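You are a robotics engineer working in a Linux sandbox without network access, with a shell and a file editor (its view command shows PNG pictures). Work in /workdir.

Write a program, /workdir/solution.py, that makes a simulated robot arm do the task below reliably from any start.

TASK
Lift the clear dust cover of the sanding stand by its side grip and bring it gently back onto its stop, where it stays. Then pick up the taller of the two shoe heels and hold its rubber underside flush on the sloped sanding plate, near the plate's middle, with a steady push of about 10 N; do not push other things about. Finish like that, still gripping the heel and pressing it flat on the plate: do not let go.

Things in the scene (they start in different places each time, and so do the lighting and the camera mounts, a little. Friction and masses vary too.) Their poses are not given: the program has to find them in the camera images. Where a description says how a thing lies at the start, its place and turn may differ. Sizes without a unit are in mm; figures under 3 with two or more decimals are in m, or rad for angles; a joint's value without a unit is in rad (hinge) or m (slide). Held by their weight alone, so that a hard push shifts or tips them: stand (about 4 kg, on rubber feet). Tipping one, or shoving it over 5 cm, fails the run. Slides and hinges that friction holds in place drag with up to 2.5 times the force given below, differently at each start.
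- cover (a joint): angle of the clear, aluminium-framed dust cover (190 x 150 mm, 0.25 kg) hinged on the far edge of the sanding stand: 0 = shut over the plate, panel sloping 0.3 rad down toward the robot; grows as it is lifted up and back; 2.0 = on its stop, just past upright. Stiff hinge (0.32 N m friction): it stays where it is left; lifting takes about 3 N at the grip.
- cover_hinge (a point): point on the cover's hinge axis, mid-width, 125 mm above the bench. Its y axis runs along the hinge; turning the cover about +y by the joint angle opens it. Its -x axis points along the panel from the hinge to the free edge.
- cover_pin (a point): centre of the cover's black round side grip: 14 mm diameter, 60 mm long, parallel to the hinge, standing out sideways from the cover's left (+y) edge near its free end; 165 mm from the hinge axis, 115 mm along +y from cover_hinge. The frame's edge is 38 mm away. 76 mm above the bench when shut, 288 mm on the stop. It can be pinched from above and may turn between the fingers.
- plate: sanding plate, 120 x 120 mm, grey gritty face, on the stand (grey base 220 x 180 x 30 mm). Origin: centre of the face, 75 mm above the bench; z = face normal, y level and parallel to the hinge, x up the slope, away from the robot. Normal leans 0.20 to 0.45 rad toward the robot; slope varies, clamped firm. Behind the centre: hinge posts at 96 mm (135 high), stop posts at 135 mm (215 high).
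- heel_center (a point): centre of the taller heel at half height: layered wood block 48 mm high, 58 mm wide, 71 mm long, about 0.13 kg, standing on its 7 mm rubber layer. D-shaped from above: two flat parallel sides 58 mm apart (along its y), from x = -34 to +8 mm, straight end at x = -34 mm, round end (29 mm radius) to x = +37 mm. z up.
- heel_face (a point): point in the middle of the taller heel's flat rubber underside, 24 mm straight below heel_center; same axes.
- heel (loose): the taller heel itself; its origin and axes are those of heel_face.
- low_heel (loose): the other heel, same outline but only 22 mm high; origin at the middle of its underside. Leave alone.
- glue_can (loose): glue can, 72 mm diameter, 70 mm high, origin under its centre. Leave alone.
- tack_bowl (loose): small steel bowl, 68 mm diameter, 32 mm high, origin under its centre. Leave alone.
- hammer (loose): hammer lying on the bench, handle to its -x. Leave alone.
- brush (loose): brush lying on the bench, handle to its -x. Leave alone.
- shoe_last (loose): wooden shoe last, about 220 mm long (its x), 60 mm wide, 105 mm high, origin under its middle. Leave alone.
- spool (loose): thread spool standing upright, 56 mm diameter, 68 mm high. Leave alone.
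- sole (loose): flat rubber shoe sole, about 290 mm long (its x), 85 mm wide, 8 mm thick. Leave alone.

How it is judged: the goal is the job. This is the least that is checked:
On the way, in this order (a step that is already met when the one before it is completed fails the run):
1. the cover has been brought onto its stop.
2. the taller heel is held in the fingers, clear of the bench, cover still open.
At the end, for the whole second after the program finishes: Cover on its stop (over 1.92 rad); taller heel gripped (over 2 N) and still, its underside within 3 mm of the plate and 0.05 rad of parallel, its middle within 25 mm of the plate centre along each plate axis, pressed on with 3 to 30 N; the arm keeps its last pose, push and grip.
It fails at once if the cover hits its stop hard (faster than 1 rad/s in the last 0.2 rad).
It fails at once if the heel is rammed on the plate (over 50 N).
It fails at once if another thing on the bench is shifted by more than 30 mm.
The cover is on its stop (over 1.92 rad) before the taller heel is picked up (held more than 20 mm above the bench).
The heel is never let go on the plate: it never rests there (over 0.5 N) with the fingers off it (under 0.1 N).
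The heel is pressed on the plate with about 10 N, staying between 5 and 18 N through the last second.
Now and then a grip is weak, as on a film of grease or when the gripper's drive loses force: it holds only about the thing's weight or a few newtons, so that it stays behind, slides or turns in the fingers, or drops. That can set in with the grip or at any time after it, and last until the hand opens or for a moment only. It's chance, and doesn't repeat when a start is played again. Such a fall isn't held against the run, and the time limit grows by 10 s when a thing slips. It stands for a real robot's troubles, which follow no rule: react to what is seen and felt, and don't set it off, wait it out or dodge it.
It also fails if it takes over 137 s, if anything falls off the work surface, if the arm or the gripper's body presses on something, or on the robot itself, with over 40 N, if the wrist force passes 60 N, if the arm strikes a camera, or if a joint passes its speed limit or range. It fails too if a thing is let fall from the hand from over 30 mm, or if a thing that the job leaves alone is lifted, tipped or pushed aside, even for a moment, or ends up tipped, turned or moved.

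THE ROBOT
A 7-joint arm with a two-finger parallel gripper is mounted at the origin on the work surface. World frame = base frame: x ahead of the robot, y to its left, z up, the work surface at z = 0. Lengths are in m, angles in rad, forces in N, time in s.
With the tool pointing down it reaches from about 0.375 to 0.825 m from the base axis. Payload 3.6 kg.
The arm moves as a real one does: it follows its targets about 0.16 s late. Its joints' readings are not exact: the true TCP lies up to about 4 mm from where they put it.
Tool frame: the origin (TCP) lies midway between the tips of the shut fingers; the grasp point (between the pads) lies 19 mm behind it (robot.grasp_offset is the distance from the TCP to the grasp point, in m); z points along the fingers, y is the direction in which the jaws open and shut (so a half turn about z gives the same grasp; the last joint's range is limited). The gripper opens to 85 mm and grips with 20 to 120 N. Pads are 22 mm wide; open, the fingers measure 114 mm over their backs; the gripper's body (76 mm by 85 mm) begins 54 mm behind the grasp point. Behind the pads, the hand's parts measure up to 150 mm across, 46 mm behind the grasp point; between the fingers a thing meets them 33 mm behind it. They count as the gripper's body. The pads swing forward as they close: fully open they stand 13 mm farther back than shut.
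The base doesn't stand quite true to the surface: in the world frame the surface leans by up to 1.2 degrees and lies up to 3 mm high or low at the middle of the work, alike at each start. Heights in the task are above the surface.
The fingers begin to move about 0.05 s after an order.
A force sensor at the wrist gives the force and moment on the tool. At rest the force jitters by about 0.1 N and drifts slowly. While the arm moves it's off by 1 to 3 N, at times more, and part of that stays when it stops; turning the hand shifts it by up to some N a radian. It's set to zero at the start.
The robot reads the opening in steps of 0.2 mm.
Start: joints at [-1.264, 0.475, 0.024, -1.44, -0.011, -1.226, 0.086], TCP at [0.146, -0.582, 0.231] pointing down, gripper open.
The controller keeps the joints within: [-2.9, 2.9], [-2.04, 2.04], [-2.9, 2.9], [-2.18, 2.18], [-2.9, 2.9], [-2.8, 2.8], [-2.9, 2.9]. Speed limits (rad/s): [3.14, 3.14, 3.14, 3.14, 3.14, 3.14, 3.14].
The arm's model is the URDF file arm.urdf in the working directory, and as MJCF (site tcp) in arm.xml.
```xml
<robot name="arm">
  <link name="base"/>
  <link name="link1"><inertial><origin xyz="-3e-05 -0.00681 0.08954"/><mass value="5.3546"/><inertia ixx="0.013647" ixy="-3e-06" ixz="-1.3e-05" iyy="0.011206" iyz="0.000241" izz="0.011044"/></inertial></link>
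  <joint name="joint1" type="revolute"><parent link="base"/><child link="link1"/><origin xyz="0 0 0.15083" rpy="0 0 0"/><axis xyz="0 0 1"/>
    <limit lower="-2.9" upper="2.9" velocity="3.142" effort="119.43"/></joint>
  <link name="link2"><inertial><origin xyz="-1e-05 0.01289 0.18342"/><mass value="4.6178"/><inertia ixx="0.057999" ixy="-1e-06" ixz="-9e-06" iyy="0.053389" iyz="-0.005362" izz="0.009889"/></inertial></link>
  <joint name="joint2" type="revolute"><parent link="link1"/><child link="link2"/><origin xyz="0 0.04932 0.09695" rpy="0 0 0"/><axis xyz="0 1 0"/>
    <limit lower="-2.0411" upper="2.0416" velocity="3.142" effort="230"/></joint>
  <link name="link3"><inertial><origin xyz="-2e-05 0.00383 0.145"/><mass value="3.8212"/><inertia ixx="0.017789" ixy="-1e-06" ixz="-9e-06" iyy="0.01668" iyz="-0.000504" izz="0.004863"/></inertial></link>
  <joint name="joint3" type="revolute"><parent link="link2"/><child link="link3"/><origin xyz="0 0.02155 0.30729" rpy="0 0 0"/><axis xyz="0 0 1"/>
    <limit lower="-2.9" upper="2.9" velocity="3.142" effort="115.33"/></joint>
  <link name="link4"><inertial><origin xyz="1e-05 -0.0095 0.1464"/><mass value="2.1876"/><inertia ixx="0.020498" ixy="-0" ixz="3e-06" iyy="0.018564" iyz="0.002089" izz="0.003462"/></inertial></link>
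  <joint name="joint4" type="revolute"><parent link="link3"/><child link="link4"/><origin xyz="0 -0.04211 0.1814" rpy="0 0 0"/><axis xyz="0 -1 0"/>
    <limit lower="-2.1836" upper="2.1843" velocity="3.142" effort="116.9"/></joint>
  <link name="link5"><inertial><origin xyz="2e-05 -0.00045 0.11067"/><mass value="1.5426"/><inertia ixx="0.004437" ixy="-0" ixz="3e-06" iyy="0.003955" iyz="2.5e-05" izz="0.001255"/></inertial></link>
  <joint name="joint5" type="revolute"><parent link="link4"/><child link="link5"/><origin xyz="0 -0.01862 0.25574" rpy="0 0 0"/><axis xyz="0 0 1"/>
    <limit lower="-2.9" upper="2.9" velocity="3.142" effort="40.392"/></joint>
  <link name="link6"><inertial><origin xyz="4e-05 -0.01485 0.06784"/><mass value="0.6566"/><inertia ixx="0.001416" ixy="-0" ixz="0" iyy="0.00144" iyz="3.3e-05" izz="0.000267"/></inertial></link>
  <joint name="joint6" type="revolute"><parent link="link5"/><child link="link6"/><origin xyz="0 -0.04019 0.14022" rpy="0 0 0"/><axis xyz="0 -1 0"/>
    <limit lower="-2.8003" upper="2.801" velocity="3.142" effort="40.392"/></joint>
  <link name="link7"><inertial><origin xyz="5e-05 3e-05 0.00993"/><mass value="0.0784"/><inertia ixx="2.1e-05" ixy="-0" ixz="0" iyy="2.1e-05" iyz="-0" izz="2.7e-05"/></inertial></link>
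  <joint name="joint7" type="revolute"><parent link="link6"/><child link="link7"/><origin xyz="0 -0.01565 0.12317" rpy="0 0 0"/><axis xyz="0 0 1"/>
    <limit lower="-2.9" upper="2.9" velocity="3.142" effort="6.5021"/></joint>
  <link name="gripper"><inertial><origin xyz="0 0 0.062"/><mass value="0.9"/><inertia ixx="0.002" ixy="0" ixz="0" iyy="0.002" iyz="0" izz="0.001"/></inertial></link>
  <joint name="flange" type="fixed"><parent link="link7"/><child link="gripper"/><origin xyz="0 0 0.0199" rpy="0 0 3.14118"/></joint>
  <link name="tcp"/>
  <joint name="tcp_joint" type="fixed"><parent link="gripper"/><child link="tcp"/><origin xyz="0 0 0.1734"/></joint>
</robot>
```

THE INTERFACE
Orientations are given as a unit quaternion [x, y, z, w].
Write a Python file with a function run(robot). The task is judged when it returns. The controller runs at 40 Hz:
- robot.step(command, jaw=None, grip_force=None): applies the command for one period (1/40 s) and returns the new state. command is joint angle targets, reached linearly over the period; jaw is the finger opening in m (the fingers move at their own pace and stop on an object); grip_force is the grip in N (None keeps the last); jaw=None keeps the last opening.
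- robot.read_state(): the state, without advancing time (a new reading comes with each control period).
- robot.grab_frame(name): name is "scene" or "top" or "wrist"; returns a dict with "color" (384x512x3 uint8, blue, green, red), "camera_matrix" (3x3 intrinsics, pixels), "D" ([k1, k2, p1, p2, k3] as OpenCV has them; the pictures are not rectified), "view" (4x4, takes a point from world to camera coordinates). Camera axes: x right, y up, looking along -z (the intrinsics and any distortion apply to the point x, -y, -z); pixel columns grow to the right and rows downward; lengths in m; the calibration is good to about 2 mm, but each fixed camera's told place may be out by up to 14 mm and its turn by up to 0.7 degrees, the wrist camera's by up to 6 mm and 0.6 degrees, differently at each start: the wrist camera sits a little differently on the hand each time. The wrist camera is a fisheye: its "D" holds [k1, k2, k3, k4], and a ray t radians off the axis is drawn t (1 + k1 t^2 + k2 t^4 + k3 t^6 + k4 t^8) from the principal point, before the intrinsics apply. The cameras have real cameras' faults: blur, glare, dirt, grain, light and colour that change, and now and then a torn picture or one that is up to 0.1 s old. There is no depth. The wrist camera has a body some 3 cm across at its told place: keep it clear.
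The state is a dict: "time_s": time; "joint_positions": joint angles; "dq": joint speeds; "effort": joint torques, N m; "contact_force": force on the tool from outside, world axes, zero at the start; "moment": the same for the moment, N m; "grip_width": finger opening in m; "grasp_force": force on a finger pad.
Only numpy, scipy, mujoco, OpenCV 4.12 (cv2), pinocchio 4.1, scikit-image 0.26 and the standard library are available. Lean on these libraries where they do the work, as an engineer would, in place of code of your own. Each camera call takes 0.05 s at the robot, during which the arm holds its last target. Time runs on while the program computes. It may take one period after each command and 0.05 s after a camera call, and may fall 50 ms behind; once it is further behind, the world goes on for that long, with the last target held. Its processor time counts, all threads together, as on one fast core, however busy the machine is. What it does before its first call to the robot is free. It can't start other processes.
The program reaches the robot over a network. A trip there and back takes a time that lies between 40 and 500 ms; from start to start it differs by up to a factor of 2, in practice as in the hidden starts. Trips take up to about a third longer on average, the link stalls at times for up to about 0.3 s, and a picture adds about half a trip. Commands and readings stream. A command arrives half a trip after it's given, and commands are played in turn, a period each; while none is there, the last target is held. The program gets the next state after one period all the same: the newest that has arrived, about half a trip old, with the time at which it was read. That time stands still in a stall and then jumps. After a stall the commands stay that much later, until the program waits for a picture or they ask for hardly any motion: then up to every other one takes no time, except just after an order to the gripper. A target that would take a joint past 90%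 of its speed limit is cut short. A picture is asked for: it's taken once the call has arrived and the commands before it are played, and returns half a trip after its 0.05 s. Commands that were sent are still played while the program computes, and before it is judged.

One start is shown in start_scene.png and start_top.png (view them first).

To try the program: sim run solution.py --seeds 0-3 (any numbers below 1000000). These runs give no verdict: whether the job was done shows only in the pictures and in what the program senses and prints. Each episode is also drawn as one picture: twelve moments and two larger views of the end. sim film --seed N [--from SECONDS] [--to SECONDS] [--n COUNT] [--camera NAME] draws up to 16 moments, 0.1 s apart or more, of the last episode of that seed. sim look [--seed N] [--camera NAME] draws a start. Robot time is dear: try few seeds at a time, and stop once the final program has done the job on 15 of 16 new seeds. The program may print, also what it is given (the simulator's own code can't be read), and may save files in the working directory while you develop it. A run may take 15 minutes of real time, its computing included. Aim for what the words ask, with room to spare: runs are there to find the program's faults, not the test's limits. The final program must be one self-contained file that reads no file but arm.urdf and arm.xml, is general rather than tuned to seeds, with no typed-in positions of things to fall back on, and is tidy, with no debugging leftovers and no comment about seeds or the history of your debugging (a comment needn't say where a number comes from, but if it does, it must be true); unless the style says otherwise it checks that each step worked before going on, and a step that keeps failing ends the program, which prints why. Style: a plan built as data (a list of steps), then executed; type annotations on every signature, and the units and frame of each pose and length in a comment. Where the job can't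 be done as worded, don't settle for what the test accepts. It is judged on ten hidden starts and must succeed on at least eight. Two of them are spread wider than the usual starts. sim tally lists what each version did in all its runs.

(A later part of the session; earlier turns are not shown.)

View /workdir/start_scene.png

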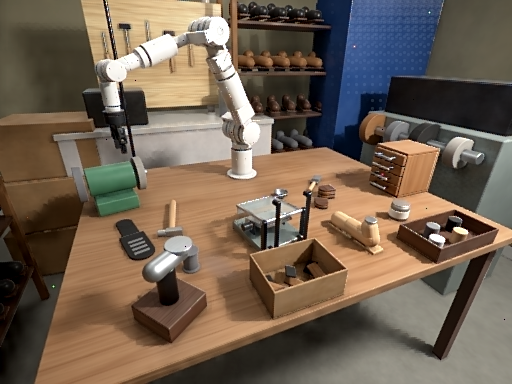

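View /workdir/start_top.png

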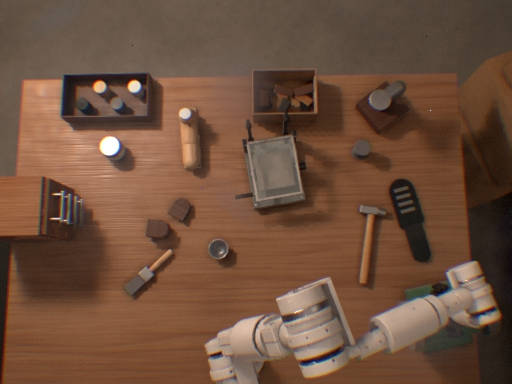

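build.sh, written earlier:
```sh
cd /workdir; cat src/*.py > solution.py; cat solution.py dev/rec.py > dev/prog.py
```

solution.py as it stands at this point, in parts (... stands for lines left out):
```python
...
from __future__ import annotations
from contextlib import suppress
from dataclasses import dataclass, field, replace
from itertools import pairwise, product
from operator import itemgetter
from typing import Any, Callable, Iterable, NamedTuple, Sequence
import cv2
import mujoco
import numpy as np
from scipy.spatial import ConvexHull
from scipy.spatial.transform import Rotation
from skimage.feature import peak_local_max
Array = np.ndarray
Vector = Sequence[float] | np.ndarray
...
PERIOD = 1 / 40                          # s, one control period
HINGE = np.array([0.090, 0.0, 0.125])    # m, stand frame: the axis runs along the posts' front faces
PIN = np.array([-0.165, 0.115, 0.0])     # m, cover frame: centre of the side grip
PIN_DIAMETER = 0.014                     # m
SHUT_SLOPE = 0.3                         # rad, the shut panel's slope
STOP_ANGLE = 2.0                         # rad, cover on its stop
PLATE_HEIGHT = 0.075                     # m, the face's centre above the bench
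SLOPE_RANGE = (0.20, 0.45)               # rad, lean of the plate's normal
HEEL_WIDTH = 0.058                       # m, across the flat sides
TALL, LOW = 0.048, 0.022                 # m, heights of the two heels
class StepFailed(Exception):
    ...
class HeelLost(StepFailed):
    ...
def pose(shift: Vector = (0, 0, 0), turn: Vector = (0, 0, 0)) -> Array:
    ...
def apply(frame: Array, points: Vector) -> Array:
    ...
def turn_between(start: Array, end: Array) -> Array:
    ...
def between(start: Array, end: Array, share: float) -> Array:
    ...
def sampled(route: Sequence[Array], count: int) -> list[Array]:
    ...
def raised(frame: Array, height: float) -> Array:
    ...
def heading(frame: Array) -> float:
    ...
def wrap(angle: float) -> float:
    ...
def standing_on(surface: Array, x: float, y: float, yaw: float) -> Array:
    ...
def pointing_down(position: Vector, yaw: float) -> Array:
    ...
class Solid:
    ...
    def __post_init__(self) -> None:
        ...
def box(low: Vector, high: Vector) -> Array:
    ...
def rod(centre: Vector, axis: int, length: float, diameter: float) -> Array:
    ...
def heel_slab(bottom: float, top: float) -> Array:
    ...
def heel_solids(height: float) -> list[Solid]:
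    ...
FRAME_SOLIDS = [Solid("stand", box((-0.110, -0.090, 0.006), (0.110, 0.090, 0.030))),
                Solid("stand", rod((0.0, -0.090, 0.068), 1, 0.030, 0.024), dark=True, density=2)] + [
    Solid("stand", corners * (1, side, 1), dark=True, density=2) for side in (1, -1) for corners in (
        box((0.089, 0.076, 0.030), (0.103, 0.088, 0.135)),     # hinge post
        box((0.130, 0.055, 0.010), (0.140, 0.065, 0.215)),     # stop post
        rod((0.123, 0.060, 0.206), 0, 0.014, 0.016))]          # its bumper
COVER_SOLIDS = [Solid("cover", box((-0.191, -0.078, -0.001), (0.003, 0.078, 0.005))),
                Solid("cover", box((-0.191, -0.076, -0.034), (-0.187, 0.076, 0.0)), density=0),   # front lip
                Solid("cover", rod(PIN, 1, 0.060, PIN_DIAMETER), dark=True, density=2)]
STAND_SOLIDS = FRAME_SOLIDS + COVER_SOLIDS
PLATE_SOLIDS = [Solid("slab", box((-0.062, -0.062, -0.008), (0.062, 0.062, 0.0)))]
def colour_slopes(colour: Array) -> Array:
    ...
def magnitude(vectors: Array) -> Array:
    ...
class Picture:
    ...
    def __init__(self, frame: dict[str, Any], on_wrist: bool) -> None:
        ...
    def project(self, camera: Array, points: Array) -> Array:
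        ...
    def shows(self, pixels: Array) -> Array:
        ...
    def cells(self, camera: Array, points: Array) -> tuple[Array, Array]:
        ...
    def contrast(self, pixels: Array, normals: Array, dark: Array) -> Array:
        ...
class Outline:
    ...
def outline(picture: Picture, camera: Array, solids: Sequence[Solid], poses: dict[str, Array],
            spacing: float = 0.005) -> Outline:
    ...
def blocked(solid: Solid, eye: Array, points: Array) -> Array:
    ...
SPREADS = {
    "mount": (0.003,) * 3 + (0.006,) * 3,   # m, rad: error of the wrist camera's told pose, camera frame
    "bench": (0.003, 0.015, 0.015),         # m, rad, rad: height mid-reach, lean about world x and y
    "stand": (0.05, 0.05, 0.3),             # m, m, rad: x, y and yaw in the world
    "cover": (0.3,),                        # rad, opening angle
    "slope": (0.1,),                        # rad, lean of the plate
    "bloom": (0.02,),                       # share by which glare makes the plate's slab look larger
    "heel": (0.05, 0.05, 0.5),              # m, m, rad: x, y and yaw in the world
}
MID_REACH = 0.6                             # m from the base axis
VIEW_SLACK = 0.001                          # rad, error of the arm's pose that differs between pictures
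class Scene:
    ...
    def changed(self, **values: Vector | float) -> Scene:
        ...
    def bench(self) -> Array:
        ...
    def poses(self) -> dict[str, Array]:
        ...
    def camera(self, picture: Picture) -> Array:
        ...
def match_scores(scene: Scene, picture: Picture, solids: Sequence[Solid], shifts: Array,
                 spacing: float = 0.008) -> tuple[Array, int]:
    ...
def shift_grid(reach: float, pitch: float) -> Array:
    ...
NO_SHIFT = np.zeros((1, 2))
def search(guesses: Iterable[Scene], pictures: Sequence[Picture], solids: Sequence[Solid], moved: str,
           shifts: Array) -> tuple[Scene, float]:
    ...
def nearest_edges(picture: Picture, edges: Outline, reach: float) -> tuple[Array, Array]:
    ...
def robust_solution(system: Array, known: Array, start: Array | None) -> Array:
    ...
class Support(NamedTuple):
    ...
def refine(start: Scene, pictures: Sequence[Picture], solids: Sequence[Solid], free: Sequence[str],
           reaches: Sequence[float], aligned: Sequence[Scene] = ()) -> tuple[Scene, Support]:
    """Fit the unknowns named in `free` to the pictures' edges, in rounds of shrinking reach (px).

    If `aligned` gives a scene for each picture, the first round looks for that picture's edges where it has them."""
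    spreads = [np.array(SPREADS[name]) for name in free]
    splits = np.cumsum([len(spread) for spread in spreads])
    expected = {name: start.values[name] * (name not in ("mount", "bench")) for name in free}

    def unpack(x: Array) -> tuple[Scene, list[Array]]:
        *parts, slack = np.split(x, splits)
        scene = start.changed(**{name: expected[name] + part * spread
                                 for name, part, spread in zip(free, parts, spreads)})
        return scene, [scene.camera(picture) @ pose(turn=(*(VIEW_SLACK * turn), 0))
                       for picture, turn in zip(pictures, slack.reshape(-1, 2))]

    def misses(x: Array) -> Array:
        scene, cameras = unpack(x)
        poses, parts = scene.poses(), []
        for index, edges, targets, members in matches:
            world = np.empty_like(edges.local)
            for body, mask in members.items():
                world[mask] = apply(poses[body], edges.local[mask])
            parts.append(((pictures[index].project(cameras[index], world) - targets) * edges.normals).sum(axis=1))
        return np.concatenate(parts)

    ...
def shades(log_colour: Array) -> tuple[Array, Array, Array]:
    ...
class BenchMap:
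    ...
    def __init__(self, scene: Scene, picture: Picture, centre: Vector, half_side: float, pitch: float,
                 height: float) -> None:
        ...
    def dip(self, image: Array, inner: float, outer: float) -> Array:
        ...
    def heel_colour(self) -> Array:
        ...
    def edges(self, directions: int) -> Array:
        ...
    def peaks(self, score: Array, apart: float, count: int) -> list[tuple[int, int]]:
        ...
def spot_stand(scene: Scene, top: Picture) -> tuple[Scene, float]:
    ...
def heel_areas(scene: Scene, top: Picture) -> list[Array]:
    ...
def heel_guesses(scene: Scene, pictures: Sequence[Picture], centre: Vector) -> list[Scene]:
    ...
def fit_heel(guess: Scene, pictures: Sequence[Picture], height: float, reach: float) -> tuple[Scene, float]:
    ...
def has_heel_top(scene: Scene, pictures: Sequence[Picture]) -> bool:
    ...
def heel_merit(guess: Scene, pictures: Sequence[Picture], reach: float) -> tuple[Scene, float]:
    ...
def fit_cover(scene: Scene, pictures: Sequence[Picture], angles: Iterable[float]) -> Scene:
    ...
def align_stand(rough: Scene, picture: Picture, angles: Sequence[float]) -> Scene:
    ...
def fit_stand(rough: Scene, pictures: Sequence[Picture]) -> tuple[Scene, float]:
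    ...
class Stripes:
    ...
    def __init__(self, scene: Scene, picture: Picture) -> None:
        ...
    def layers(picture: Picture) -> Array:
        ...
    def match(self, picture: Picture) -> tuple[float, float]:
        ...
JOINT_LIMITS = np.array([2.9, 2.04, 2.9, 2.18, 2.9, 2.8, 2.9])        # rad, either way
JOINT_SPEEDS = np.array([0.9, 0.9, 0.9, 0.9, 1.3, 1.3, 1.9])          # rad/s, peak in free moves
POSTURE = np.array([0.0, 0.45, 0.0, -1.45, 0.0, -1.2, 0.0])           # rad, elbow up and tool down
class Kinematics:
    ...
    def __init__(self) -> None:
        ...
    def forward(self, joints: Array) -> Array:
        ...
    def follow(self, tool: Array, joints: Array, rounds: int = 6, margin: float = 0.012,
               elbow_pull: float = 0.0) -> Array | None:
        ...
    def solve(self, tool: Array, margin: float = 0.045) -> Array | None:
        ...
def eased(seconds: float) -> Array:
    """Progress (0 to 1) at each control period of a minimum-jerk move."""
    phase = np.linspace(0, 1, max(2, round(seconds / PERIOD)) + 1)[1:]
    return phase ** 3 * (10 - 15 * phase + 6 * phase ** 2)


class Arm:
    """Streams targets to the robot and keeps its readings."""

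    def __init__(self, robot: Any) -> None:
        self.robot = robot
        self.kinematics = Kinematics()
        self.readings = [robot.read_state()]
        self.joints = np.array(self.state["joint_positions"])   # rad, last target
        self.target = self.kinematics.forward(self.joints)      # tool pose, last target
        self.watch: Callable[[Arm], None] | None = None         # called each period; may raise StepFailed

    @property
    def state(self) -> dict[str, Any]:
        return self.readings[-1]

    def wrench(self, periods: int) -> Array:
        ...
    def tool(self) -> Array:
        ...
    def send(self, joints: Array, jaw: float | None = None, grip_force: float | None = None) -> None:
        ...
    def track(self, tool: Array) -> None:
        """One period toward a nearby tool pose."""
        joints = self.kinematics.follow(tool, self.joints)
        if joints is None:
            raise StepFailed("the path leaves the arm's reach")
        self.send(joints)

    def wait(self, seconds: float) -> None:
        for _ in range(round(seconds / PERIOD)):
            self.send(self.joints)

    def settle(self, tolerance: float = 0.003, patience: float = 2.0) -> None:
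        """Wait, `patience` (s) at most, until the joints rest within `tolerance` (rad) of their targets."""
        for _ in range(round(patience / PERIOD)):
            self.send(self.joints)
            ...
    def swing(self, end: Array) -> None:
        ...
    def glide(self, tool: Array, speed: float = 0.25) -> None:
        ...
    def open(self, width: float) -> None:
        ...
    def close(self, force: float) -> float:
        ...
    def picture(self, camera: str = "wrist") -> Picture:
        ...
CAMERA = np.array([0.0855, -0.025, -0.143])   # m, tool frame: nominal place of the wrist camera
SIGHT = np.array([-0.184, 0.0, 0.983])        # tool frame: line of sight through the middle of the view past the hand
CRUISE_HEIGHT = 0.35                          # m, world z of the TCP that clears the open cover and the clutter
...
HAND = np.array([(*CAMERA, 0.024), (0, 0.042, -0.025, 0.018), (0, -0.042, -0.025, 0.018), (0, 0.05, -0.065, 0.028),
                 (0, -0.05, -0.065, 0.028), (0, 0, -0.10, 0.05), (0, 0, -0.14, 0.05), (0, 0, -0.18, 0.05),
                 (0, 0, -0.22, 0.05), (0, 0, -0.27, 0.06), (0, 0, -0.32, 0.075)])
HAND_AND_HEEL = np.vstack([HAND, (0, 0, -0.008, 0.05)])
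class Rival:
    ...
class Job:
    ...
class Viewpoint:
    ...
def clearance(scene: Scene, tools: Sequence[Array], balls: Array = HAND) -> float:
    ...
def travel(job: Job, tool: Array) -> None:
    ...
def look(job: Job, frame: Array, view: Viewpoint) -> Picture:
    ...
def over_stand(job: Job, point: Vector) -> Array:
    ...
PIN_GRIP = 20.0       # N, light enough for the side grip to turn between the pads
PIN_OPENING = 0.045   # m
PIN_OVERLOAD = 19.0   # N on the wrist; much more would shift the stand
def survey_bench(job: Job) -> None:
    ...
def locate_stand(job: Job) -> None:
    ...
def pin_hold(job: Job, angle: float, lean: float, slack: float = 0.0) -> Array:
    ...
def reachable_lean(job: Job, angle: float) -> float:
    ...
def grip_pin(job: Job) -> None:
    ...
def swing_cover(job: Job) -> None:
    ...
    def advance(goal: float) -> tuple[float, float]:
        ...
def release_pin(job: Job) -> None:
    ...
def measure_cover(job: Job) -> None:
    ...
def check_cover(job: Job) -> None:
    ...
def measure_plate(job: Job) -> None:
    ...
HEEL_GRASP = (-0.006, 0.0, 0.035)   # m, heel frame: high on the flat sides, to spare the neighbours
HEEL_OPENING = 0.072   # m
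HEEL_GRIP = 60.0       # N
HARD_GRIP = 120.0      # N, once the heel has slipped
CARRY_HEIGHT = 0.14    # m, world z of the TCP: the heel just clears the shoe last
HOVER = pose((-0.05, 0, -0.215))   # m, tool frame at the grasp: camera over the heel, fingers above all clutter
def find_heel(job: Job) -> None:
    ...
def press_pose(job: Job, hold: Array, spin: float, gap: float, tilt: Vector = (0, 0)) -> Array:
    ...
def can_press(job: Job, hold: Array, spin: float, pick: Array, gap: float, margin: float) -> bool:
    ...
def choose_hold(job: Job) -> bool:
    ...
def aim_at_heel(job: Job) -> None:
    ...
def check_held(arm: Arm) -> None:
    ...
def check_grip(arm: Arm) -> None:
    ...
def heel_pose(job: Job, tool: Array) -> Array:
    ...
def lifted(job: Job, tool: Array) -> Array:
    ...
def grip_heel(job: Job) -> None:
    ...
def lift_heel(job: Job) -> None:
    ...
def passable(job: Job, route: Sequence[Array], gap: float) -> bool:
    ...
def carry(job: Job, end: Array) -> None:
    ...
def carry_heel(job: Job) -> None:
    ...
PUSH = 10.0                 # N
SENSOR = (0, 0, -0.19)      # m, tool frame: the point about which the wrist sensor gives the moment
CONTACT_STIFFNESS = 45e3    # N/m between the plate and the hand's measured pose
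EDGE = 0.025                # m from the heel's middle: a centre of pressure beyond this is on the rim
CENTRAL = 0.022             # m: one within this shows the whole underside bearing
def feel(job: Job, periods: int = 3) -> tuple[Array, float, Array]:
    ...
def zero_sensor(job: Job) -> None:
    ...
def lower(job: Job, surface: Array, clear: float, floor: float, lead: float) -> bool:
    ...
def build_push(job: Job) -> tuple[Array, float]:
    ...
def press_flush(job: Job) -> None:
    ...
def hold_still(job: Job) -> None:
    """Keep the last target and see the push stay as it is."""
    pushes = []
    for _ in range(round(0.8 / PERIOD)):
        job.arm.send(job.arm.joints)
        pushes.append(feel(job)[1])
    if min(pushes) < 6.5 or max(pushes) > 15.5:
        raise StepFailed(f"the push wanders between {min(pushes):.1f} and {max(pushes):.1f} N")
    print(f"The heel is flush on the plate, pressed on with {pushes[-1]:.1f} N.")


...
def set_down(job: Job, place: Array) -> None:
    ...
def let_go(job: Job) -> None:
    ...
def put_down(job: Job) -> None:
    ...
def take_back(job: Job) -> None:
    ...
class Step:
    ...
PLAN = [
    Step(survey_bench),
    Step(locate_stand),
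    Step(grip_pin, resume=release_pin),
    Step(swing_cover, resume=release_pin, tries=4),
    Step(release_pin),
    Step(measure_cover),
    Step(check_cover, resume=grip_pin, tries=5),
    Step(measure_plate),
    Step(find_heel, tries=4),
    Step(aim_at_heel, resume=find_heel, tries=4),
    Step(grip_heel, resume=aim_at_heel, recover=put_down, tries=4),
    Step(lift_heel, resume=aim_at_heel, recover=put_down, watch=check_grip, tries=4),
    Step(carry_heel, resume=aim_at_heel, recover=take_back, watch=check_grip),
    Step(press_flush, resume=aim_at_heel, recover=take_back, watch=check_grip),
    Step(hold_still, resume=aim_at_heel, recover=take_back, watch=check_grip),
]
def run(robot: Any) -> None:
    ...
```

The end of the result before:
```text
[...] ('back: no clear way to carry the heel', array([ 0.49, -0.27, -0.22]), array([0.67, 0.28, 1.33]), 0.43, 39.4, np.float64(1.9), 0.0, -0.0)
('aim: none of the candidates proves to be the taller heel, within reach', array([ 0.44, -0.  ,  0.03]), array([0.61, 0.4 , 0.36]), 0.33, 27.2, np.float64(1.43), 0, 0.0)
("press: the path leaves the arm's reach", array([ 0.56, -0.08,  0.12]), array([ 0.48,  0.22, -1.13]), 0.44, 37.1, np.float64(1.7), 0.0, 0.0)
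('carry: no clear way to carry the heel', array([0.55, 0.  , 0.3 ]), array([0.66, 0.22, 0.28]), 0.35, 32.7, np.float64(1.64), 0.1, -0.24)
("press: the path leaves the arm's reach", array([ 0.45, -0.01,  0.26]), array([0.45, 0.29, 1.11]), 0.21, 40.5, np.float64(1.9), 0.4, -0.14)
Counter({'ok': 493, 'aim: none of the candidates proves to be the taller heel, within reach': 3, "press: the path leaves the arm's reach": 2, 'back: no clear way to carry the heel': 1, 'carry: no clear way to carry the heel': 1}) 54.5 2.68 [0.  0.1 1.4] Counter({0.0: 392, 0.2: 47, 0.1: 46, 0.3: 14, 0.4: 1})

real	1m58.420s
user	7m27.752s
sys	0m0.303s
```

```bash
cd /workdir && awk 'length>120{print FILENAME": "FNR}' solution.py; python3 - <<'E'
import ast,re
src=open('solution.py').read(); t=ast.parse(src)
for n in ast.walk(t):
    if isinstance(n,ast.FunctionDef):
        if n.returns is None or any(a.annotation is None and a.arg!='self' for a in n.args.args): print('annot',n.name)
        if not ast.get_docstring(n): print('nodoc',n.name)
names=[n.name for n in ast.walk(t) if isinstance(n,(ast.FunctionDef,ast.ClassDef))]+[x.id for n in t.body if isinstance(n,ast.Assign) for x in ast.walk(n.targets[0]) if isinstance(x,ast.Name)]+[a.asname or a.name for n in t.body if isinstance(n,(ast.Import,ast.ImportFrom)) for a in n.names]
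print([n for n in names if len(re.findall(r'\b%s\b'%n,src))<2])
E
sed -n 1,330p src/e_job.py
```

```text
nodoc __post_init__
nodoc __init__
nodoc unpack
nodoc misses
nodoc __init__
nodoc __init__
nodoc state
nodoc wait
['__post_init__', 'annotations']
# ---------------------------------------------------------------- moving about the stand

CAMERA = np.array([0.0855, -0.025, -0.143])   # m, tool frame: nominal place of the wrist camera
SIGHT = np.array([-0.184, 0.0, 0.983])        # tool frame: line of sight through the middle of the view past the hand
CRUISE_HEIGHT = 0.35                          # m, world z of the TCP that clears the open cover and the clutter
# Balls that enclose the camera, the fingers, the gripper's body and the wrist: x, y, z (tool frame) and radius, m.
HAND = np.array([(*CAMERA, 0.024), (0, 0.042, -0.025, 0.018), (0, -0.042, -0.025, 0.018), (0, 0.05, -0.065, 0.028),
                 (0, -0.05, -0.065, 0.028), (0, 0, -0.10, 0.05), (0, 0, -0.14, 0.05), (0, 0, -0.18, 0.05),
                 (0, 0, -0.22, 0.05), (0, 0, -0.27, 0.06), (0, 0, -0.32, 0.075)])
HAND_AND_HEEL = np.vstack([HAND, (0, 0, -0.008, 0.05)])


@dataclass(frozen=True)
class Rival:
    """Something that may be the taller heel."""
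    scene: Scene
    doubt: float    # m by which it may lie off its place in `scene`
    merit: float    # as heel_merit() gives it


@dataclass
class Job:
    """What the steps share."""
    arm: Arm
    grasp_offset: float                           # m from the TCP back to the grasp point
    scene: Scene = field(default_factory=Scene)
    retries: int = 0                              # how often the present step has failed
    side_view: Picture | None = None              # of the stand with its cover open
    areas: list[Array] = field(default_factory=list)        # m, world x, y: where to look for the heel, in turn
    rivals: list[Rival] = field(default_factory=list)       # candidates for the taller heel, best first
    idle: Array = field(default_factory=lambda: np.zeros(6))   # N, N m, world: the wrist sensor without contact
    hold: Array = field(default_factory=pose)     # tool pose in the heel frame
    spin: float = 0.0                             # rad, the heel's turn about the plate's normal when pressed
    stripes: Stripes | None = None                # how the heel looked when the jaws had just shut
    home: Array = field(default_factory=pose)     # world pose at which the heel last stood on the bench
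    unslipped: bool = True                        # the last picture showed the heel as it was gripped


@dataclass(frozen=True)
class Viewpoint:
    """Where to put the wrist camera, relative to the frame of the thing looked at."""
    yaw: float        # rad, direction of the tool's x axis
    lean: float       # rad, how far the hand leans over toward its camera's side (negative: the other way)
    distance: float   # m from the camera to the thing


def clearance(scene: Scene, tools: Sequence[Array], balls: Array = HAND) -> float:
    """Least gap (m) between the stand with its cover and the `balls`, over the tool poses; never too large."""
    poses = scene.poses()
    centres = np.array([apply(tool, balls[:, :3]) for tool in tools])
    return min(float(((apply(np.linalg.inv(poses[solid.body]), centres) @ solid.faces[:, :3].T
                       + solid.faces[:, 3]).max(axis=-1) - balls[:, 3]).min())
               for solid in STAND_SOLIDS)


def travel(job: Job, tool: Array) -> None:
    """Take the empty hand to a tool pose: directly if that clears the stand, else over the top."""
    arm = job.arm
    end = arm.kinematics.solve(tool)
    if end is not None and clearance(job.scene, [arm.kinematics.forward(joints)
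                                                 for joints in np.linspace(arm.joints, end, 25)]) > 0.02:
        arm.swing(end)
        return
    outward = np.r_[tool[:2, 3], 0] / np.hypot(*tool[:2, 3])
    tops = (arm.kinematics.solve(pose(-pull * outward) @ raised(tool, CRUISE_HEIGHT)) for pull in (0, 0.03, 0.06))
    above = next((joints for joints in tops if joints is not None), None)
    if above is None:
        raise StepFailed("the way there is out of reach")
    arm.glide(raised(arm.target, CRUISE_HEIGHT))
    arm.swing(above)
    arm.glide(tool)


def look(job: Job, frame: Array, view: Viewpoint) -> Picture:
    """Picture of the origin of `frame`, with as much of the view's lean as reach and the stand allow."""
    for share, farther in product((1.0, 0.75, 0.5, 0.25, 0.0, -0.25, 1.5), (0.0, 0.04, 0.08)):
        tool = (frame @ pose(turn=(0, 0, view.yaw)) @ pose(turn=(0, share * view.lean, 0))
                @ pointing_down((0, 0, 0), 0) @ pose(-CAMERA - (view.distance + farther) * SIGHT))
        if clearance(job.scene, [tool]) > 0.025 and job.arm.kinematics.solve(tool) is not None:
            travel(job, tool)
            return job.arm.picture()
    raise StepFailed("no viewpoint within reach")


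def over_stand(job: Job, point: Vector) -> Array:
    """World pose with the stand's axes and its origin at `point` (m, stand frame)."""
    return job.scene.poses()["stand"] @ pose(point)


# ---------------------------------------------------------------- steps: the cover

PIN_GRIP = 20.0       # N, light enough for the side grip to turn between the pads
PIN_OPENING = 0.045   # m
PIN_OVERLOAD = 19.0   # N on the wrist; much more would shift the stand


def survey_bench(job: Job) -> None:
    """Find the stand roughly in the top picture, and the areas where the heels may be."""
    top = job.arm.picture("top")
    job.scene, score = spot_stand(job.scene, top)
    if score < 0.4:
        raise StepFailed(f"the stand is not recognised from above (score {score:.2f})")
    job.areas = heel_areas(job.scene, top)


def locate_stand(job: Job) -> None:
    """Measure the stand and its cover from three sides."""
    job.arm.glide(raised(job.arm.target, CRUISE_HEIGHT - 0.03), 0.3)
    centre = over_stand(job, (0.015, 0.015, 0.11)) @ pose(turn=(0, 0, -0.2 * job.retries))
    views = Viewpoint(-1.3, 0.3, 0.42), Viewpoint(0.0, -0.3, 0.42), Viewpoint(np.pi / 2, 0.4, 0.42)
    scene, support = fit_stand(job.scene, [look(job, centre, view) for view in views])
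    if support < 0.38 - 0.02 * job.retries:
        raise StepFailed(f"the stand's outline does not fit the pictures (support {support:.2f})")
    job.scene = scene


def pin_hold(job: Job, angle: float, lean: float, slack: float = 0.0) -> Array:
    """Tool pose that pinches the side grip from above with the cover at `angle` (rad).

    `lean` (rad) tips the hand away from the robot; `slack` (m) moves it away from the hinge."""
    poses = job.scene.changed(cover=angle).poses()
    hold = poses["stand"] @ pose(turn=(0, lean, 0)) @ pointing_down((0, 0, 0), np.pi / 2)
    hold[:3, 3] = apply(poses["cover"], PIN + (-slack, 0.003, 0))
    return hold @ pose((0, 0, job.grasp_offset))


def reachable_lean(job: Job, angle: float) -> float:
    """The least lean (rad) with which the arm comfortably reaches the side grip with the cover at `angle` (rad)."""
    for lean in (0.0, 0.1, -0.1, 0.2, -0.2, 0.3, -0.3, 0.4, 0.5):
        hold = pin_hold(job, angle, lean)
        if all(job.arm.kinematics.solve(hold @ pose((0, 0, -back)), margin=0.08) is not None for back in (0, 0.07)):
            return lean
    raise StepFailed("the side grip is out of reach")


def grip_pin(job: Job) -> None:
    """Pinch the cover's side grip."""
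    arm, angle = job.arm, job.scene.values["cover"][0]
    hold = pin_hold(job, angle, reachable_lean(job, angle))
    arm.send(arm.joints, jaw=PIN_OPENING, grip_force=PIN_GRIP)
    travel(job, hold @ pose((0, 0, -0.07)))
    arm.glide(hold, 0.1)
    arm.settle()
    job.idle = arm.wrench(4)
    width = arm.close(PIN_GRIP)
    if not -0.002 < width - PIN_DIAMETER < 0.004:
        raise StepFailed(f"the side grip is not between the fingers (opening {1e3 * width:.0f} mm)")


def swing_cover(job: Job) -> None:
    """Carry the side grip round the hinge, then creep on until the stop is felt."""
    arm, start, pinched = job.arm, job.scene.values["cover"][0], job.arm.state["grip_width"]
    leans = reachable_lean(job, start), reachable_lean(job, STOP_ANGLE)
    to_hinge = np.linalg.inv(over_stand(job, HINGE))
    give = 0.0   # m away from the hinge, yielded to the radial force

    def advance(goal: float) -> tuple[float, float]:
        """One period toward the angle `goal` (rad); the angle (rad) the hand has reached, and the drag (N) there."""
        nonlocal give
        grip = apply(to_hinge @ arm.tool(), (0, 0, -job.grasp_offset))
        now = np.arctan2(grip[2], -grip[0]) + SHUT_SLOPE
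        job.scene = job.scene.changed(cover=now)
        if not -0.001 < arm.state["grip_width"] - pinched < 0.01:
            raise StepFailed("the side grip slipped in the fingers")
        force = (arm.wrench(4) - job.idle)[:3]
        if np.linalg.norm(force) > PIN_OVERLOAD:
            raise StepFailed("the hand is off the side grip's arc and strains at it")
        inward, _, onward = force @ job.scene.poses()["cover"][:3, :3]
        give = np.clip(give - 2e-4 * PERIOD * (inward - np.clip(inward, -3, 3)), -0.005, 0.005)
        # The turning grip rolls toward the fingertips, which near upright means a wider arc for the hand.
        rolled = 0.0065 * (np.clip(goal, 0.8, 1.8) - np.clip(start, 0.8, 1.8))
        arm.track(pin_hold(job, goal, np.interp(goal, (start, STOP_ANGLE), leans), give + rolled))
        return now, -onward

    angle = max(start, STOP_ANGLE - 0.025)
    for share in eased(1.5 + 2.8 * (angle - start)):
        advance(start + share * (angle - start))
    drags = []
    for _ in range(round(8 / PERIOD)):
        reached, drag = advance(angle)
        if reached > max(STOP_ANGLE - 0.12, start + 0.01):
            drags.append(drag)
        if reached > STOP_ANGLE + 0.04 or (len(drags) > 12 and drag > np.median(drags) + 2.0):
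            break
        # The readings come late: the farther the target is ahead of them, the slower it goes.
        angle += PERIOD * (0.04 if angle < reached + 0.014 else 0.009)
    for share in eased(0.3):
        advance(angle + share * (reached - 0.003 - angle))


def release_pin(job: Job) -> None:
    """Let go of the side grip and draw the hand up clear of it."""
    job.arm.open(PIN_OPENING)
    job.arm.glide(job.arm.target @ pose((0, 0, -0.07)))


def measure_cover(job: Job) -> None:
    """Measure the cover's angle from the side."""
    job.arm.glide(raised(job.arm.target, CRUISE_HEIGHT))
    view = Viewpoint(np.pi / 2 + 0.2 - 0.35 * job.retries, 0.55, 0.46)
    picture = look(job, over_stand(job, (0.01, 0, 0.14)), view)
    scene = fit_cover(job.scene, [picture], np.arange(0, STOP_ANGLE + 0.01, 0.04))
    scene, _ = refine(scene, [picture], STAND_SOLIDS, ("stand", "cover"), (8, 5))
    scene = fit_cover(scene, [picture], np.arange(0, STOP_ANGLE + 0.01, 0.02))
    scene, support = refine(scene, [picture], STAND_SOLIDS, ("stand", "cover"), (5, 3))
    if support.weakest < 0.36:
        raise StepFailed(f"the cover's outline does not fit the picture (support {support.weakest:.2f})")
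    job.scene, job.side_view = scene, picture


def check_cover(job: Job) -> None:
    """The cover must be on its stop."""
    angle = job.scene.values["cover"][0]
    if angle < STOP_ANGLE - 0.05:
        raise StepFailed(f"the cover stands at {angle:.2f} rad, short of its stop")


def measure_plate(job: Job) -> None:
    """Measure the plate's slope from the side and from the front. The press corrects what error is left."""
    job.arm.send(job.arm.joints, jaw=HEEL_OPENING)
    pictures = [job.side_view, look(job, over_stand(job, (0, 0, 0.1)), Viewpoint(0.3, -0.45, 0.44))]
    scene, _ = refine(job.scene, pictures, STAND_SOLIDS, ("stand", "cover"), (5, 3))
    fits = [refine(scene.changed(slope=slope), pictures, PLATE_SOLIDS, ("slope", "bloom"), (4, 3))
            for slope in np.linspace(*SLOPE_RANGE, 4)]
    scene, support = max(((fit, support.overall) for fit, support in fits), key=itemgetter(1))
    slope = scene.values["slope"][0] if support > 0.25 else np.mean(SLOPE_RANGE)
    job.scene = scene.changed(slope=np.clip(slope, SLOPE_RANGE[0] - 0.03, SLOPE_RANGE[1] + 0.03))


# ---------------------------------------------------------------- steps: fetching the heel

HEEL_GRASP = (-0.006, 0.0, 0.035)   # m, heel frame: high on the flat sides, to spare the neighbours
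HEEL_OPENING = 0.072   # m
HEEL_GRIP = 60.0       # N
HARD_GRIP = 120.0      # N, once the heel has slipped
CARRY_HEIGHT = 0.14    # m, world z of the TCP: the heel just clears the shoe last
HOVER = pose((-0.05, 0, -0.215))   # m, tool frame at the grasp: camera over the heel, fingers above all clutter


def find_heel(job: Job) -> None:
    """Survey the next likely area from two sides and rank what may be the taller heel."""
    if not job.areas:
        raise StepFailed("the top picture shows no more places where a heel may be")
    area = job.areas.pop(0)
    aim = area * min(1.0, (MID_REACH + 0.05) / np.hypot(*area))
    centre = pose((*aim, 0.03), (0, 0, np.arctan2(area[1], area[0]) / 2))
    pictures = [look(job, centre, view) for view in (Viewpoint(0, -0.55, 0.5), Viewpoint(0, 0.1, 0.48))]
    rated = [heel_merit(guess, pictures, 0.008)
             for guess in heel_guesses(replace(job.scene, heel_on_plate=False), pictures, area)]
    job.rivals = [Rival(scene, 0.02, merit) for scene, merit in sorted(rated, key=itemgetter(1), reverse=True)
                  if merit > 0.47]
    if not job.rivals:
        raise StepFailed("no heel of the taller one's height in this area")


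def press_pose(job: Job, hold: Array, spin: float, gap: float, tilt: Vector = (0, 0)) -> Array:
    """Tool pose with the heel `gap` (m) off the plate's middle, turned by `spin` about the plate's z (rad)
    and by `tilt` about its x and y (rad)."""
    return job.scene.poses()["plate"] @ pose((0, 0, gap), (*tilt, 0)) @ pose(turn=(0, 0, spin)) @ hold


def can_press(job: Job, hold: Array, spin: float, pick: Array, gap: float, margin: float) -> bool:
    """Whether the arm, coming from the joint angles `pick` (rad), reaches the plate with this hold and spin and room
    to correct the tilt, `gap` (m) clear of the cover and `margin` (rad) inside its joints' limits."""
    tools = [press_pose(job, hold, spin, height, (0, tilt))
             for height, tilt in ((0, -0.05), (0, 0.05), (0.03, 0), (0.06, 0))]
    if clearance(job.scene, tools) < gap:
        return False
    solutions = (job.arm.kinematics.solve(tool, margin) for tool in tools)
    # The hand turns the short way round, so the last joint's range must lie that way.
    return all(joints is not None and abs((joints - pick)[0] - (joints - pick)[6]) < 3.0 for joints in solutions)


def choose_hold(job: Job) -> bool:
    """Choose a grip on the heel's flat sides with both the pick and the press in reach and clear, if there is one."""
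    poses = job.scene.poses()
    toward = poses["stand"][:2, 3] - poses["heel"][:2, 3]
    # The camera's side of the hand best faces the stand, the one tall thing whose shape is known.
    off_course = abs(wrap(heading(poses["heel"]) - 0.7 * np.arctan2(toward[1], toward[0])))
    flips = (0.0, np.pi) if off_course < np.pi / 2 else (np.pi, 0.0)
    pitches = 0.0, 0.08, -0.08, 0.16, -0.16, 0.24, -0.24, 0.32, -0.32, 0.4
    for (gap, margin), pitch, flip in product(((0.008, 0.09), (0.008, 0.05), (0.003, 0.025)), pitches, flips):
        hold = (pose(HEEL_GRASP, (0, 0, flip)) @ pose(turn=(0, pitch, 0)) @ pointing_down((0, 0, 0), 0)
                @ pose((0, 0, job.grasp_offset)))
        grasp = poses["heel"] @ hold
        way = [grasp @ HOVER, pose(0.18 * poses["heel"][:3, 2]) @ grasp, grasp]
        solutions = [job.arm.kinematics.solve(tool) for tool in way]
        if any(joints is None for joints in solutions) or clearance(job.scene, sampled(way, 6)) < gap:
            continue
        for spin in (flip, flip + 0.5, flip - 0.5):
            if can_press(job, hold, spin, solutions[-1], gap, margin):
                job.hold, job.spin = hold, spin
                return True
    return False


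def aim_at_heel(job: Job) -> None:
    """Hover over the candidates in turn until a close picture confirms the taller heel and gives its exact pose."""
    while job.rivals:
        rival = job.rivals.pop(0)
        job.scene = rival.scene
        if not choose_hold(job):
            continue
        travel(job, job.scene.poses()["heel"] @ job.hold @ HOVER)
        job.scene, merit = heel_merit(rival.scene, [job.arm.picture()], rival.doubt)
        change = job.scene.values["heel"] - rival.scene.values["heel"]
        if merit > 0.35 and merit + rival.merit > 1.05:
            if abs(wrap(change[2])) < 0.2 and np.hypot(*change[:2]) < 0.015:
                return
            if rival.doubt > 0.012:
                job.rivals.insert(0, Rival(job.scene, 0.012, rival.merit))
    raise StepFailed("none of the candidates proves to be the taller heel, within reach")


def check_held(arm: Arm) -> None:
    """Raise if the fingers have shut on nothing."""
    if arm.state["grip_width"] < HEEL_WIDTH - 0.006:
        raise HeelLost("the heel is not in the fingers")


def check_grip(arm: Arm) -> None:
    """Raise if the heel is lost, sits askew, or is held too weakly."""
    check_held(arm)
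    if arm.state["grip_width"] > HEEL_WIDTH + 0.004:
        raise StepFailed("the heel sits askew in the fingers")
    if max(state["grasp_force"] for state in arm.readings[-6:]) < 0.8 * HEEL_GRIP:
        raise StepFailed("the grip on the heel has gone weak")


def heel_pose(job: Job, tool: Array) -> Array:
```

```bash
cd /workdir && python3 - <<'E'
def edit(p,pairs):
    s=open(p).read()
    for a,b in pairs:
        assert s.count(a)==1,(p,a)
        s=s.replace(a,b)
    open(p,'w').write(s)
edit('src/e_job.py',[
('''    job.areas = heel_areas(job.scene, top)
''','''    areas = heel_areas(job.scene, top)
    job.areas = areas[:2] + areas[:1] + areas[2:]   # the likeliest area deserves a second look
'''),
('angle < STOP_ANGLE - 0.05','angle < STOP_ANGLE - 0.03'),
('''    pictures = [job.side_view, look(job, over_stand(job, (0, 0, 0.1)), Viewpoint(0.3, -0.45, 0.44))]
''','''    view = Viewpoint(0.3 + 0.5 * job.retries, -0.45, 0.44)
    pictures = [job.side_view, look(job, over_stand(job, (0, 0, 0.1)), view)]
'''),
('''    slope = scene.values["slope"][0] if support > 0.25 else np.mean(SLOPE_RANGE)
    job.scene = scene.changed(slope=np.clip(slope, SLOPE_RANGE[0] - 0.03, SLOPE_RANGE[1] + 0.03))
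''','''    if support < 0.35:
        raise StepFailed(f"the plate's outline does not fit the pictures (support {support:.2f})")
    job.scene = scene.changed(slope=np.clip(scene.values["slope"], SLOPE_RANGE[0] - 0.03, SLOPE_RANGE[1] + 0.03))
'''),
('np.arctan2(area[1], area[0]) / 2))','np.arctan2(area[1], area[0]) / 2 - 0.15 * job.retries))'),
('''    retries: int = 0                              # how often the present step has failed
''','''    retries: int = 0                              # how often the present step has failed; varies its viewpoints
'''),
('''    areas: list[Array] = field(default_factory=list)        # m''','''    areas: list[Array] = field(default_factory=list)           # m'''),
('''    rivals: list[Rival] = field(default_factory=list)       # c''','''    rivals: list[Rival] = field(default_factory=list)          # c'''),
('''HEEL_OPENING = 0.072   # m
HEEL_GRIP = 60.0       # N
HARD_GRIP = 120.0      # N, once the heel has slipped
CARRY_HEIGHT = 0.14    # m, world z of the TCP: the heel just clears the shoe last
HOVER = pose((-0.05, 0, -0.215))   # m,''','''HEEL_OPENING = 0.072                # m
HEEL_GRIP = 60.0                    # N
HARD_GRIP = 120.0                   # N, once the heel has slipped
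CARRY_HEIGHT = 0.14                 # m, world z of the TCP: the heel just clears the shoe last
HOVER = pose((-0.05, 0, -0.215))    # m,'''),
('''    print(f"The heel is flush on the plate, pressed on with {pushes[-1]:.1f} N.")
''','''    print(f"Done: the cover stands at {job.scene.values['cover'][0]:.2f} rad; the heel bears on the plate with "
          f"{pushes[-1]:.1f} N, {1e3 * np.linalg.norm(feel(job, 10)[2]):.0f} mm from its middle.")
'''),
('''"""Keep the last target and see the push stay as it is."""''','''"""Keep the last target, see the push stay as it is, and report it and where on the underside it acts."""'''),
('''the heel bears on the plate with "
          f"{pushes[-1]:.1f} N, {1e3 * np.linalg.norm(feel(job, 10)[2]):.0f} mm from its middle.")''','''the heel is pressed on with "
          f"{pushes[-1]:.1f} N, acting {1e3 * np.linalg.norm(feel(job, 10)[2]):.0f} mm from the heel's middle.")'''),
])
edit('src/d_arm.py',[
('''    def state(self) -> dict[str, Any]:
''','''    def state(self) -> dict[str, Any]:
        """The newest reading."""
'''),
('''    def wait(self, seconds: float) -> None:
''','''    def wait(self, seconds: float) -> None:
        """Hold the last target."""
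''')])
edit('src/b_vision.py',[
('''    def unpack(x: Array) -> tuple[Scene, list[Array]]:
''','''    def unpack(x: Array) -> tuple[Scene, list[Array]]:
        """The scene and the cameras' world poses for the unknowns `x` (in sigmas)."""
'''),
('''    def misses(x: Array) -> Array:
''','''    def misses(x: Array) -> Array:
        """Distance (px) of each outline point from the edge matched to it."""
''')])
E
sh dev/build.sh; awk 'length>120{print FILENAME": "FNR}' solution.py; sed -n 335,660p src/e_job.py | sed -n 1,210p | grep -n "#" | head -40
cat > dev/val.sh <<'E'
#!/bin/bash
cd /workdir; sim run solution.py --seeds $1 > dev/last.txt 2>&1; cat dev/last.txt >> dev/final_runs.txt
sed "s/(forces smoothed.*limit)//" dev/last.txt | grep -v printed: | awk '/^ +[0-9.]+ s  /{printf "%s %s | ",$1,$3; n=1; next} {if(n)print ""; n=0; print}'
E
chmod +x dev/val.sh; dev/val.sh 101-104
```

```text
67:# ---------------------------------------------------------------- steps: the press
69:PUSH = 10.0                 # N
70:SENSOR = (0, 0, -0.19)      # m, tool frame: the point about which the wrist sensor gives the moment
71:CONTACT_STIFFNESS = 45e3    # N/m between the plate and the hand's measured pose
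72:EDGE = 0.025                # m from the heel's middle: a centre of pressure beyond this is on the rim
73:CENTRAL = 0.022             # m: one within this shows the whole underside bearing
142:    tilt = np.zeros(2)                    # rad about the plate's x and y
143:    clear, lead = 0.008, 0.001            # m, as in lower()
144:    rims: list[Array] = []                # m, plate frame: contacts on the rim
146:    gains, last = np.array([0.12, 0.13]), np.zeros(2)   # rad of tilt per m of pressure off centre, and that offset
157:        plane = tilt.copy()               # the plate's tilt, taken where it brings the next touch soonest
197:# ---------------------------------------------------------------- recovery
seed 101: ran (76.17 s, 1.91 s of it while the program computed)
  peaks : {'wrist_N': 16.45, 'joint_speed': 0.6}
0.0 survey_bench | 0.0 locate_stand | 9.8 grip_pin | 15.6 swing_cover | 23.4 release_pin | 24.8 measure_cover | 26.8 check_cover | 26.8 measure_plate | 30.6 find_heel | 38.1 aim_at_heel | 42.6 grip_heel | 47.5 lift_heel | 49.4 carry_heel | 55.7 press_flush | 73.6 hold_still | 
    Done: the cover stands at 2.00 rad; the heel is pressed on with 9.1 N, acting 22 mm from the heel's middle.
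seed 102: ran (91.83 s, 2.93 s of it while the program computed)
  peaks : {'wrist_N': 16.95, 'joint_speed': 0.45}
0.0 survey_bench | 0.0 locate_stand | 10.3 grip_pin | 16.1 swing_cover | 26.5 release_pin | 27.8 measure_cover | 29.8 check_cover | 29.8 measure_plate | 33.3 find_heel | 41.3 aim_at_heel | 44.6 grip_heel | 49.5 lift_heel | 
             failed: the grip on the heel has gone weak
57.0 aim_at_heel | 58.4 grip_heel | 63.5 lift_heel | 65.4 carry_heel | 71.7 press_flush | 89.3 hold_still | 
    Done: the cover stands at 2.00 rad; the heel is pressed on with 12.1 N, acting 5 mm from the heel's middle.
seed 103: ran (81.9 s, 1.81 s of it while the program computed)
  peaks : {'wrist_N': 12.22, 'joint_speed': 0.79}
0.0 survey_bench | 0.0 locate_stand | 10.2 grip_pin | 15.6 swing_cover | 26.4 release_pin | 27.7 measure_cover | 29.8 check_cover | 29.8 measure_plate | 33.4 find_heel | 42.2 aim_at_heel | 46.7 grip_heel | 51.7 lift_heel | 53.6 carry_heel | 60.6 press_flush | 79.3 hold_still | 
    Done: the cover stands at 2.00 rad; the heel is pressed on with 9.1 N, acting 24 mm from the heel's middle.
seed 104: ran (76.82 s, 2.12 s of it while the program computed)
  peaks : {'wrist_N': 15.94, 'joint_speed': 0.47}
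0.0 survey_bench | 0.0 locate_stand | 10.4 grip_pin | 16.2 swing_cover | 24.7 release_pin | 26.1 measure_cover | 27.9 check_cover | 27.9 measure_plate | 31.2 find_heel | 37.9 aim_at_heel | 41.4 grip_heel | 46.5 lift_heel | 48.4 carry_heel | 53.4 press_flush | 74.2 hold_still | 
    Done: the cover stands at 1.99 rad; the heel is pressed on with 11.7 N, acting 16 mm from the heel's middle.
seed 101 drawn, picture: /workdir/pics/film_30_101.png
seed 102 drawn, picture: /workdir/pics/film_30_102.png
seed 103 drawn, picture: /workdir/pics/film_30_103.png
seed 104 drawn, picture: /workdir/pics/film_30_104.png
4 run
```

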